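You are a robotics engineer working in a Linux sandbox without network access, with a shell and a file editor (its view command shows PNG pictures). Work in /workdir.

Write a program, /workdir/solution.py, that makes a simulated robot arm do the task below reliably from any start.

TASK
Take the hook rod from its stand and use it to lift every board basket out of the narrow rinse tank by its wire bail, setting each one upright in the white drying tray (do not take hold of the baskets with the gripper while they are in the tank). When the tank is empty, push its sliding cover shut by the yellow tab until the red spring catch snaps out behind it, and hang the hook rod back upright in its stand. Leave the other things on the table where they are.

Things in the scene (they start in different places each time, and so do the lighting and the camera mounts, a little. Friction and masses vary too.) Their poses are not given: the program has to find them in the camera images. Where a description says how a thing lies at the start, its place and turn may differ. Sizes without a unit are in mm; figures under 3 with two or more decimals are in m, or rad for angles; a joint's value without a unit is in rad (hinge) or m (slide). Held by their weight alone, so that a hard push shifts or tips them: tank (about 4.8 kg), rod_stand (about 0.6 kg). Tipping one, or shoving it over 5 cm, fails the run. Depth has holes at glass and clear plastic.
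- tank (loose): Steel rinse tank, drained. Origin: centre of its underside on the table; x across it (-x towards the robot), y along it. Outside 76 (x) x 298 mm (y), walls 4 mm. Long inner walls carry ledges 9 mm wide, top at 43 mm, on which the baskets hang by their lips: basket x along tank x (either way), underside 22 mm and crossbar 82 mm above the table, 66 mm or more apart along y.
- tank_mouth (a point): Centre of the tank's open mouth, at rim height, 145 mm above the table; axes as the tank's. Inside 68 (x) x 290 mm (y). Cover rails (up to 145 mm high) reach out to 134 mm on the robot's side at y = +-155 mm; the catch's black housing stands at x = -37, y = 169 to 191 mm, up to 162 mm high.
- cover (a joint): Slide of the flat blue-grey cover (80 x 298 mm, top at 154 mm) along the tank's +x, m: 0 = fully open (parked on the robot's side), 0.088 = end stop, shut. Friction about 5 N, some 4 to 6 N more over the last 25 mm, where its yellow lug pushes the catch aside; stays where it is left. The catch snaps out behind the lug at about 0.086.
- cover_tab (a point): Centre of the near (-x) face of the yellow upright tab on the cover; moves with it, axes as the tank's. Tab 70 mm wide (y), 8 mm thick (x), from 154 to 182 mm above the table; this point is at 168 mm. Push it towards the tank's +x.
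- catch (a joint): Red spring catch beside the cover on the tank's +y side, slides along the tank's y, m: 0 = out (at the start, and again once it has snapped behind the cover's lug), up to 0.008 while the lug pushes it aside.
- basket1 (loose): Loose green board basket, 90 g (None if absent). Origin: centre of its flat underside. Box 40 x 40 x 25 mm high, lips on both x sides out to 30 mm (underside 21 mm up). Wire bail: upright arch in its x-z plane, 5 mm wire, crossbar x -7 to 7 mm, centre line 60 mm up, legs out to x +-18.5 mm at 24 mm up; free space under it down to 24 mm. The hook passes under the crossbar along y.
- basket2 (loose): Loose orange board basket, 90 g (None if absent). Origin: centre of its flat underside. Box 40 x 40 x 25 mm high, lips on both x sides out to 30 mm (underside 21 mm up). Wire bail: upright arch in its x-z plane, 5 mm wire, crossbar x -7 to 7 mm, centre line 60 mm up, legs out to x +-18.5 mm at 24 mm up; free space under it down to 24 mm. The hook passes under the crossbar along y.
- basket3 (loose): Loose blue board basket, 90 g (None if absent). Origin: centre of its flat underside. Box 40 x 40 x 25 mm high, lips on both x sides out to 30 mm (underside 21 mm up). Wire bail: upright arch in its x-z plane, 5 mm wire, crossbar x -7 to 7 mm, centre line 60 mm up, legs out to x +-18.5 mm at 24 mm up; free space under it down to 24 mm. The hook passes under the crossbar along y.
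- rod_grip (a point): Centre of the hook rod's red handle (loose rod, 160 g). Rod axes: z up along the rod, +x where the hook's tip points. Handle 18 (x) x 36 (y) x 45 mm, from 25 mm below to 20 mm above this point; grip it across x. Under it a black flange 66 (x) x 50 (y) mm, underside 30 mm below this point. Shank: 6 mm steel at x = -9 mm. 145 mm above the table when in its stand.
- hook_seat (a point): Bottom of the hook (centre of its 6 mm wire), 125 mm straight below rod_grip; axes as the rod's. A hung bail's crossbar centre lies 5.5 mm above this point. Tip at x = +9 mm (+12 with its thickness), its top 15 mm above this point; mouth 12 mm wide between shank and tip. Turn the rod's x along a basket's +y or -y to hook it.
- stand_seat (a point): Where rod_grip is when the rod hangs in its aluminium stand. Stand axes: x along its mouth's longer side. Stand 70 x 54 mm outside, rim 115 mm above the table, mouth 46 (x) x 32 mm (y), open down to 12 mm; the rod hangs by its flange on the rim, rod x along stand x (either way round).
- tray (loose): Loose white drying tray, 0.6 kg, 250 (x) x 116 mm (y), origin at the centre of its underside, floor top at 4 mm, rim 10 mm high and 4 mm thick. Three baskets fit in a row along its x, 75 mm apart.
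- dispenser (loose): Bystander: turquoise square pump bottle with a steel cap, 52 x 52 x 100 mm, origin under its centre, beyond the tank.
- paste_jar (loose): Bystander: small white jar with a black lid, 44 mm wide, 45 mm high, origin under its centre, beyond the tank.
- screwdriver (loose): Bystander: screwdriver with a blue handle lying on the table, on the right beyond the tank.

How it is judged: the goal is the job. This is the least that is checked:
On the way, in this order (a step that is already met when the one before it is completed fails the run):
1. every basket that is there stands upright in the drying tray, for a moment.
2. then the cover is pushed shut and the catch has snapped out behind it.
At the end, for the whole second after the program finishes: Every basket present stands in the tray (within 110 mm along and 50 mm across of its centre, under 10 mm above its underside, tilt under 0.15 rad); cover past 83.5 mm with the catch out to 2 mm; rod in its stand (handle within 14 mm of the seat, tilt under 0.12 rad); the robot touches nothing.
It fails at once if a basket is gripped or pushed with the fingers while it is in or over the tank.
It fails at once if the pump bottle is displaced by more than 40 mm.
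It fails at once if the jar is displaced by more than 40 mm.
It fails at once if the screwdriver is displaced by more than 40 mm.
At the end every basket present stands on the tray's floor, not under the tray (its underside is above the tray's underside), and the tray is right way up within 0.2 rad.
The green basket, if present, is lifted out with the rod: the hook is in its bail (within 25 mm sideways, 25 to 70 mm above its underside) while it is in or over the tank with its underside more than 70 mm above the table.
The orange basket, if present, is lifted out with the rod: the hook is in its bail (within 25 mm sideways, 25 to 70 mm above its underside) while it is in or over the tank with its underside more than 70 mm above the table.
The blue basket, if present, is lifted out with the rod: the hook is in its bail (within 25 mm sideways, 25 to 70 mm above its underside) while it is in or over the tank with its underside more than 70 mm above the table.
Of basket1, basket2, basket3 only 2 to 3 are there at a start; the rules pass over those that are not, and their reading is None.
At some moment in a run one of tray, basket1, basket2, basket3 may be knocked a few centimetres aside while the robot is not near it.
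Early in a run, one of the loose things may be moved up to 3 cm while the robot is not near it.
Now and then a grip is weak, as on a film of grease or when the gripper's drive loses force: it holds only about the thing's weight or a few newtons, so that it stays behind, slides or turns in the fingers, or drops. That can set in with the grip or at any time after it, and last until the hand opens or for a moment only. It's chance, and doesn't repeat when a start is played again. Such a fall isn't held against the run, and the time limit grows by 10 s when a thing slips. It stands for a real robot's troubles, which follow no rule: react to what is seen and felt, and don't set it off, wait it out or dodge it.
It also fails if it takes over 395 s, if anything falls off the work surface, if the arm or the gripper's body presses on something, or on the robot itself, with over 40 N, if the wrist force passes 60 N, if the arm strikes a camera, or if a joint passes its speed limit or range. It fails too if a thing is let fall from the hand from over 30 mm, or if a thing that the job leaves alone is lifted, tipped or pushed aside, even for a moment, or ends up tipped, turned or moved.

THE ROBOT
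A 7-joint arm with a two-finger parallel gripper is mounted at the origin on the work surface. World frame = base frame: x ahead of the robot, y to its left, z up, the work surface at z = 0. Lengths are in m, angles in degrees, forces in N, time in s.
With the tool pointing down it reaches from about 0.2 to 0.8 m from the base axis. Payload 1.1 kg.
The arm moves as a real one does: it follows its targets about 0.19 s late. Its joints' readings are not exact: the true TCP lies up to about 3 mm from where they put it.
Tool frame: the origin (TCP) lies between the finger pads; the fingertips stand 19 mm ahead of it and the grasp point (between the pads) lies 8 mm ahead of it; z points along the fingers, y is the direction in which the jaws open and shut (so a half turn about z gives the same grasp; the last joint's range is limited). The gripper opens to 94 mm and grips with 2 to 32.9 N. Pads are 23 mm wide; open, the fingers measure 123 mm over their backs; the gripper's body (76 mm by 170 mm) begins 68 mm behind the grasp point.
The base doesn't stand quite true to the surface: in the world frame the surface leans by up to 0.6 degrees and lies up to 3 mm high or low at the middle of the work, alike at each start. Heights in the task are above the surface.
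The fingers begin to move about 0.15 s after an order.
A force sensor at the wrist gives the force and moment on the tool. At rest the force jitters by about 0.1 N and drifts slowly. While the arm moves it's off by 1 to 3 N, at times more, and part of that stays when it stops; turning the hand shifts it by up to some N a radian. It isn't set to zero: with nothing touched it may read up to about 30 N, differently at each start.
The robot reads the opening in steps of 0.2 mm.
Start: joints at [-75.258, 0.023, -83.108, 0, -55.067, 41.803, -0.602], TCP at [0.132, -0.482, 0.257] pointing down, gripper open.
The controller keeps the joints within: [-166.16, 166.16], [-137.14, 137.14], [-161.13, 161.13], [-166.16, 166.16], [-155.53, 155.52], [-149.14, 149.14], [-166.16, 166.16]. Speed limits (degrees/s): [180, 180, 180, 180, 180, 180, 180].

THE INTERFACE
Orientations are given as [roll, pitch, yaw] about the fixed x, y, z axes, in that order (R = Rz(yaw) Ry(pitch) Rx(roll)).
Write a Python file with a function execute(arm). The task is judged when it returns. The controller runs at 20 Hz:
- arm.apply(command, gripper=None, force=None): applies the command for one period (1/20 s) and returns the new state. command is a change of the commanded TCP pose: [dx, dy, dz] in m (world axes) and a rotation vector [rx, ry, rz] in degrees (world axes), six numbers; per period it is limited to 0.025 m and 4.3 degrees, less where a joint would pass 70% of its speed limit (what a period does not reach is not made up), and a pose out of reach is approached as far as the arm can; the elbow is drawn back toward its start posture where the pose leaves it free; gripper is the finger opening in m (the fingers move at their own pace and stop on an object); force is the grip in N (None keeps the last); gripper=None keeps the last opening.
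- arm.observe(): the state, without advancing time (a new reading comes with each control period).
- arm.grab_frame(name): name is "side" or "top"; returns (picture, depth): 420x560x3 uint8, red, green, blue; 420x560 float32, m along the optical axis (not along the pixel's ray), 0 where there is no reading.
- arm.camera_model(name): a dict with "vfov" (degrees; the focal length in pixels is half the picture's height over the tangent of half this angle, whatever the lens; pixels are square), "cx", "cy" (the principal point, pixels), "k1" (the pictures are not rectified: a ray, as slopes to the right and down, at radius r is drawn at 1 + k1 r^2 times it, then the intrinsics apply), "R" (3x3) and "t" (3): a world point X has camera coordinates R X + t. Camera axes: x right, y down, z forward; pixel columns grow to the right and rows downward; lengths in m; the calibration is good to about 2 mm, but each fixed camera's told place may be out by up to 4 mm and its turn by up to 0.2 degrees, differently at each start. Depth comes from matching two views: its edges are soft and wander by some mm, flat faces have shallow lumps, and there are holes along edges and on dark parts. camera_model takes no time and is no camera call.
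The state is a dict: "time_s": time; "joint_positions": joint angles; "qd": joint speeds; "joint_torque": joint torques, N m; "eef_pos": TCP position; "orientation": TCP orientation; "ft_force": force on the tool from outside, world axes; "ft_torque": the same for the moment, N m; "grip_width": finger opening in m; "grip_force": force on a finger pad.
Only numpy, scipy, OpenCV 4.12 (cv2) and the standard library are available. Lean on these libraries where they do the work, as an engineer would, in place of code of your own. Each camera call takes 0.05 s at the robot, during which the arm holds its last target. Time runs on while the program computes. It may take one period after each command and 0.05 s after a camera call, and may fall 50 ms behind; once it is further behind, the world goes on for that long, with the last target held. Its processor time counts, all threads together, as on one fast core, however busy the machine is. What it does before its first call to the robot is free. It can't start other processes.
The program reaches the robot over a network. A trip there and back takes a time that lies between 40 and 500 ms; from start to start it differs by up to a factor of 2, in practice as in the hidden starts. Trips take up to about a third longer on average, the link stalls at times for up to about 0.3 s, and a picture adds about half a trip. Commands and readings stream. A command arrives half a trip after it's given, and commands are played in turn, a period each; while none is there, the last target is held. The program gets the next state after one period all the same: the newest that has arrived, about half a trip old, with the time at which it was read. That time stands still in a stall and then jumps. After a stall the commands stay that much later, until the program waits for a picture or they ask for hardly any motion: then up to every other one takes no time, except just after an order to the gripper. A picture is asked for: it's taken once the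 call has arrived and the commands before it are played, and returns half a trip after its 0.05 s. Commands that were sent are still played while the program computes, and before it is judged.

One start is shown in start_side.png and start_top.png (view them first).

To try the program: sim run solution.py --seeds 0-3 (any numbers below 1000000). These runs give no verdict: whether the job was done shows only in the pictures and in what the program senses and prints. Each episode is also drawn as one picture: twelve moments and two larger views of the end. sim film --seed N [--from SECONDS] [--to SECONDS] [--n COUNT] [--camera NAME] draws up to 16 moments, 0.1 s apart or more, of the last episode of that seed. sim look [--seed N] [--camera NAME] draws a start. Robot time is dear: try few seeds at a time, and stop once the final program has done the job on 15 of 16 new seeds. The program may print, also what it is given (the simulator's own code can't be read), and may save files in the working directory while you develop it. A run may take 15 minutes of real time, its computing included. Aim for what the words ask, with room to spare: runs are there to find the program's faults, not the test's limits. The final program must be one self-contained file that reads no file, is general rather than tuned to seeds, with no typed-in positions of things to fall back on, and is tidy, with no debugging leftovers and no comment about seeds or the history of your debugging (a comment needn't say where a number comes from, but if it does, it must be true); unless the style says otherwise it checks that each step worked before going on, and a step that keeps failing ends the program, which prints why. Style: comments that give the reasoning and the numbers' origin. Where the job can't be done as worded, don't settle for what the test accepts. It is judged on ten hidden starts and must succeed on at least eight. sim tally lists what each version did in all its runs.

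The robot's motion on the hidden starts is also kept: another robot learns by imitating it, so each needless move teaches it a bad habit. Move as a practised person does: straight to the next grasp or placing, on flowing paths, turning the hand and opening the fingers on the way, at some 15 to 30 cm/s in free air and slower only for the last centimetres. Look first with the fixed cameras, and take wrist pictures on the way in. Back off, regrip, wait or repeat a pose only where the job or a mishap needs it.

View /workdir/start_side.png

View /workdir/start_top.png

```bash
cd /workdir; ls -la; sim --help; sim run --help; sim look --help; sim film --help; nproc; python3 -c "import numpy, scipy, cv2; print(numpy.__version__, scipy.__version__, cv2.__version__)"; python3 -c "import matplotlib"
```

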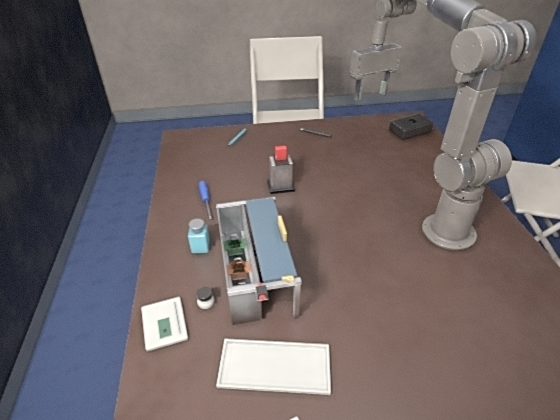

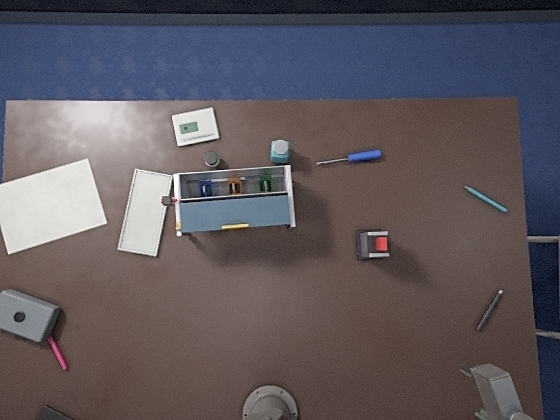

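```text
total 652
drwxr-xr-x  3 agent agent   4096 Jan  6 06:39 .
drwxr-xr-x 23 root  root    4096 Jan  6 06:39 ..
drwxr-xr-x  2 agent agent   4096 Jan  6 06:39 pics
-rw-r--r--  1 agent agent 316302 Jan  1  1970 start_side.png
-rw-r--r--  1 agent agent 333397 Jan  1  1970 start_top.png
usage: sim [-h] {run,look,film,tally} ...

positional arguments:
  {run,look,film,tally}

options:
  -h, --help            show this help message and exit
usage: sim run [-h] [--seeds SEEDS] [--film] program

positional arguments:
  program

options:
  -h, --help     show this help message and exit
  --seeds SEEDS
  --film
usage: sim look [-h] [--seed SEED] [--camera CAMERA]

options:
  -h, --help       show this help message and exit
  --seed SEED
  --camera CAMERA
usage: sim film [-h] [--seed SEED] [--from START] [--to STOP] [--n N]
                [--camera CAMERA]

options:
  -h, --help       show this help message and exit
  --seed SEED
  --from START
  --to STOP
  --n N
  --camera CAMERA
4
2.3.5 1.16.1 4.12.0
Traceback (most recent call last):
  File "<string>", line 1, in <module>
    import matplotlib
ModuleNotFoundError: No module named 'matplotlib'
```

```bash
cd /workdir; mkdir -p data; cat > cap.py <<'E'
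import numpy as np, pickle, time, os
def execute(arm):
    out={'frames':[], 'st':arm.observe()}
    for n in ('top','side'):
        out[n]=arm.camera_model(n)
    for i in range(3):
        for n in ('top','side'):
            t=arm.observe()['time_s']
            out['frames'].append((n,)+tuple(arm.grab_frame(n)))
            print(n,t,arm.observe()['time_s'])
    k=len(os.listdir('/workdir/data'))
    pickle.dump(out,open('/workdir/data/c%d_%d.pkl'%(k,int(time.time()*1000)%100000),'wb'))
    print(out['st'],out['top'],out['side'])
E
time sim run cap.py --seeds 0-5; ls data pics; sim tally
```

```text
seed 0: ran (4.38 s)
  peaks (forces smoothed over 0.04 s; joint_speed as a share of its limit): {'wrist_N': 0.02, 'joint_speed': 0.0}
  printed:
    top 0.0 0.35
    side 0.35 0.9
    top 0.9 1.3667
    side 1.3667 1.9
    top 1.9 2.3667
    side 2.3667 2.925
    {'time_s': 0.0, 'joint_positions': array([-7.52586680e+01,  5.55887452e-02, -8.31654880e+01,  5.50476026e-03,
           -5.50796773e+01,  4.18021115e+01, -6.00412886e-01]), 'qd': array([-0.21259123, -0.09068559, -0.16648093,  0.0012605 ,  0.08774525,
            0.30286298,  0.03155257]), 'joint_torque': array([ 8.45302109e-03, -2.02449196e+01,  1.58292237e+01, -4.44605636e-01,
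            1.38960974e+00, -2.94172940e-02,  7.69009819e-03]), 'eef_pos': array([ 0.1322387 , -0.48177235,  0.25668446]), 'orientation': array([ 1.79993456e+02, -1.02802519e-01,  1.05342405e+02]), 'ft_force': array([  4.78653731,   9.04477799, -15.14011846]), 'ft_torque': array([ 0.30737709, -0.31225104, -0.09199989]), 'grip_force': 0.0, 'grip_width': 0.094} {'vfov': 53.80772570146176, 'cx': 275.0147899638695, 'cy': 210.5659739231403, 'k1': 0.041071317326979224, 'R': array([[ 0.01248014, -0.99990029, -0.00660774],
           [-0.99511675, -0.01177281, -0.09800027],
           [ 0.0979127 ,  0.00779853, -0.99516445]]), 't': array([-0.01927677,  0.58338633,  1.21986895])} {'vfov': 55.198033905843666, 'cx': 269.9400399669536, 'cy': 208.36905158221003, 'k1': -0.005341673284266424, 'R': array([[-9.96566797e-01,  8.27912580e-02,  4.77026667e-04],
           [ 5.56818317e-02,  6.74489605e-01, -7.36181572e-01],
           [-6.12711480e-02, -7.33627549e-01, -6.76783914e-01]]), 't': array([0.57743349, 0.06774048, 1.26524573])}
seed 1: ran (3.94 s)
  peaks (forces smoothed over 0.04 s; joint_speed as a share of its limit): {'wrist_N': 0.02, 'joint_speed': 0.0}
  printed:
    top 0.0 0.3083
    side 0.3083 0.7583
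    top 0.7583 1.2
    side 1.2 1.6333
    top 1.6333 2.0667
    side 2.0667 2.4917
    {'time_s': 0.0, 'joint_positions': array([-7.52579038e+01,  5.62891047e-02, -8.31665537e+01,  4.74407480e-03,
           -5.50794614e+01,  4.18041328e+01, -6.01923398e-01]), 'qd': array([-0.18188816, -0.0127108 ,  0.23410016,  0.18289832,  0.11410097,
            0.14349012,  0.09170547]), 'joint_torque': array([ 9.57590523e-03, -2.02365643e+01,  1.58332404e+01, -4.34659556e-01,
            1.39705256e+00, -2.62082641e-02,  7.55927628e-03]), 'eef_pos': array([ 0.13223662, -0.48175795,  0.25666946]), 'orientation': array([ 1.79994171e+02, -1.06381699e-01,  1.05344589e+02]), 'ft_force': array([ 1.30410931, -8.73312569, -3.90706502]), 'ft_torque': array([-0.10578685, -0.01673611, -0.02119484]), 'grip_force': 0.0, 'grip_width': 0.094} {'vfov': 53.80772570146176, 'cx': 275.0147899638695, 'cy': 210.5659739231403, 'k1': 0.041071317326979224, 'R': array([[ 0.01428785, -0.99968694,  0.02053992],
           [-0.9947576 , -0.01629166, -0.10095494],
           [ 0.10125797, -0.01898981, -0.99467895]]), 't': array([-0.0342817 ,  0.58730509,  1.20100337])} {'vfov': 55.198033905843666, 'cx': 269.9400399669536, 'cy': 208.36905158221003, 'k1': -0.005341673284266424, 'R': array([[-0.99270191,  0.12057109,  0.00235131],
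           [ 0.07910952,  0.66580353, -0.74192139],
           [-0.09101978, -0.73632077, -0.67048276]]), 't': array([0.55826715, 0.06189732, 1.27786069])}
seed 2: ran (4.42 s)
  peaks (forces smoothed over 0.04 s; joint_speed as a share of its limit): {'wrist_N': 0.02, 'joint_speed': 0.0}
  printed:
    top 0.0 0.325
    side 0.325 0.825
    top 0.825 1.3167
    side 1.3167 1.9083
    top 1.9083 2.4083
    side 2.4083 2.9667
    {'time_s': 0.0, 'joint_positions': array([-7.52568751e+01,  5.63152621e-02, -8.31660622e+01,  5.43349578e-03,
           -5.50802929e+01,  4.18047459e+01, -6.01414100e-01]), 'qd': array([ 0.12825478,  0.07106141,  0.13323205, -0.15180824,  0.08818186,
            0.03635791,  0.02680296]), 'joint_torque': array([ 8.30228784e-03, -2.02442336e+01,  1.58207527e+01, -4.44696772e-01,
            1.39189877e+00, -2.88502300e-02, -1.34750613e-03]), 'eef_pos': array([ 0.13224823, -0.481749  ,  0.25667228]), 'orientation': array([ 1.79993477e+02, -1.07353693e-01,  1.05345191e+02]), 'ft_force': array([ -0.3592623 ,  -3.23703443, -13.02224079]), 'ft_torque': array([-0.00736757,  0.20021411, -0.05143075]), 'grip_force': 0.0, 'grip_width': 0.094} {'vfov': 53.80772570146176, 'cx': 275.0147899638695, 'cy': 210.5659739231403, 'k1': 0.041071317326979224, 'R': array([[ 2.53403934e-03, -9.99330877e-01, -3.64880474e-02],
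           [-9.95603436e-01,  8.95327518e-04, -9.36642804e-02],
           [ 9.36342762e-02,  3.65649744e-02, -9.94934985e-01]]), 't': array([0.01500115, 0.57457865, 1.20520188])} {'vfov': 55.198033905843666, 'cx': 269.9400399669536, 'cy': 208.36905158221003, 'k1': -0.005341673284266424, 'R': array([[-0.99701468,  0.07511935,  0.01785529],
           [ 0.03736712,  0.67179502, -0.739794  ],
           [-0.06756793, -0.73691827, -0.67259649]]), 't': array([0.5686555 , 0.08272549, 1.27600802])}
seed 3: ran (5.6 s)
  peaks (forces smoothed over 0.04 s; joint_speed as a share of its limit): {'wrist_N': 0.02, 'joint_speed': 0.0}
  printed:
    top 0.0 0.5167
    side 0.5167 1.2167
    top 1.2167 1.9167
    side 1.9167 2.6667
    top 2.6667 3.3667
    side 3.3667 4.0833
    {'time_s': 0.0, 'joint_positions': array([-7.52576163e+01,  5.61777572e-02, -8.31668255e+01,  5.34664893e-03,
           -5.50784329e+01,  4.18037302e+01, -6.01173123e-01]), 'qd': array([ 0.01865762,  0.11249987, -0.03402884, -0.10292253, -0.01354048,
           -0.14363485, -0.00057767]), 'joint_torque': array([ 1.67851200e-02, -2.02406656e+01,  1.58251149e+01, -4.52327295e-01,
            1.39168155e+00, -2.40005901e-02,  9.30306821e-03]), 'eef_pos': array([ 0.13224468, -0.48176314,  0.25666946]), 'orientation': array([ 1.79993588e+02, -1.05104781e-01,  1.05344198e+02]), 'ft_force': array([4.30277304, 0.06425173, 0.56111524]), 'ft_torque': array([ 0.00215624, -0.05945023, -0.04207003]), 'grip_force': 0.0, 'grip_width': 0.094} {'vfov': 53.80772570146176, 'cx': 275.0147899638695, 'cy': 210.5659739231403, 'k1': 0.041071317326979224, 'R': array([[ 0.01388113, -0.99979162, -0.01496799],
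           [-0.99828088, -0.01300455, -0.05715041],
           [ 0.05694384,  0.01573557, -0.99825337]]), 't': array([-0.02226536,  0.56111582,  1.25613513])} {'vfov': 55.198033905843666, 'cx': 269.9400399669536, 'cy': 208.36905158221003, 'k1': -0.005341673284266424, 'R': array([[-0.99411338,  0.10763932,  0.01234345],
           [ 0.06464851,  0.68074133, -0.72966555],
           [-0.0869434 , -0.7245723 , -0.68369278]]), 't': array([0.56016076, 0.03943054, 1.28335774])}
seed 4: ran (4.27 s)
  peaks (forces smoothed over 0.04 s; joint_speed as a share of its limit): {'wrist_N': 0.02, 'joint_speed': 0.0}
  printed:
    top 0.0 0.3167
    side 0.3167 0.8917
    top 0.8917 1.4
    side 1.4 1.85
    top 1.85 2.3333
    side 2.3333 2.7833
    {'time_s': 0.0, 'joint_positions': array([-7.52577237e+01,  5.63212783e-02, -8.31662780e+01,  5.95941911e-03,
           -5.50793020e+01,  4.18036781e+01, -6.02831497e-01]), 'qd': array([-0.06333523, -0.09696759, -0.08898567,  0.05077852,  0.06698627,
           -0.05794161, -0.00112206]), 'joint_torque': array([ 1.13007411e-02, -2.02509956e+01,  1.58220616e+01, -4.43164503e-01,
            1.38788061e+00, -1.78506155e-02, -3.37158241e-03]), 'eef_pos': array([ 0.1322471 , -0.48176015,  0.25667169]), 'orientation': array([ 1.79992972e+02, -1.05511232e-01,  1.05345823e+02]), 'ft_force': array([-10.80111999,  -0.97757104,  -3.22453335]), 'ft_torque': array([ 0.00704345,  0.34797498, -0.07512406]), 'grip_force': 0.0, 'grip_width': 0.094} {'vfov': 53.80772570146176, 'cx': 275.0147899638695, 'cy': 210.5659739231403, 'k1': 0.041071317326979224, 'R': array([[-0.02694912, -0.99960417, -0.00807736],
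           [-0.99502227,  0.02759935, -0.09575463],
           [ 0.09593966,  0.00545665, -0.9953722 ]]), 't': array([-0.00644883,  0.59907961,  1.22670207])} {'vfov': 55.198033905843666, 'cx': 269.9400399669536, 'cy': 208.36905158221003, 'k1': -0.005341673284266424, 'R': array([[-0.99779528,  0.06598801, -0.00708278],
           [ 0.0499292 ,  0.67606572, -0.73514775],
           [-0.04372251, -0.73388059, -0.67786991]]), 't': array([0.59259074, 0.06042095, 1.25786436])}
seed 5: ran (5.45 s)
  peaks (forces smoothed over 0.04 s; joint_speed as a share of its limit): {'wrist_N': 0.02, 'joint_speed': 0.0}
  printed:
    top 0.0 0.5417
    side 0.5417 1.225
    top 1.225 1.8833
    side 1.8833 2.6
    top 2.6 3.2333
    side 3.2333 3.925
    {'time_s': 0.0, 'joint_positions': array([-7.52575588e+01,  5.55109564e-02, -8.31664767e+01,  4.18124536e-03,
           -5.50791568e+01,  4.18027178e+01, -6.03062958e-01]), 'qd': array([-0.10561269, -0.1898462 ,  0.07125346, -0.00201255,  0.07900802,
           -0.28069336, -0.12285514]), 'joint_torque': array([ 1.47857260e-02, -2.02530249e+01,  1.58297194e+01, -4.56173202e-01,
            1.38637287e+00, -3.09252613e-02,  1.10997797e-02]), 'eef_pos': array([ 0.13223828, -0.48176703,  0.25667739]), 'orientation': array([ 1.79994755e+02, -1.03812878e-01,  1.05346006e+02]), 'ft_force': array([  2.00528393, -10.61501477,  -2.09886665]), 'ft_torque': array([-0.58372218, -0.17415437,  0.34345763]), 'grip_force': 0.0, 'grip_width': 0.094} {'vfov': 53.80772570146176, 'cx': 275.0147899638695, 'cy': 210.5659739231403, 'k1': 0.041071317326979224, 'R': array([[-5.52895484e-03, -9.99984606e-01, -4.66491796e-04],
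           [-9.96156528e-01,  5.54856825e-03, -8.74150202e-02],
           [ 8.74162630e-02, -1.86148509e-05, -9.96171871e-01]]), 't': array([-0.01849683,  0.57680794,  1.24024065])} {'vfov': 55.198033905843666, 'cx': 269.9400399669536, 'cy': 208.36905158221003, 'k1': -0.005341673284266424, 'R': array([[-0.99219706,  0.12447022, -0.00722253],
           [ 0.09025304,  0.67705876, -0.73037376],
           [-0.0860197 , -0.72532655, -0.68300953]]), 't': array([0.55384643, 0.04846347, 1.28734923])}
6 run
data:
c0_93098.pkl
c1_93377.pkl
c2_93396.pkl
c3_93863.pkl
c4_98204.pkl
c5_99270.pkl

pics:
version 1, cap.py: 6 runs, on seeds 0-5; peak wrist force 0 N, highest fall 0 mm, largest shift of a thing to be left alone 0 mm
The program as it stands hasn't run.

real	0m12.435s
user	0m0.026s
sys	0m0.011s
```

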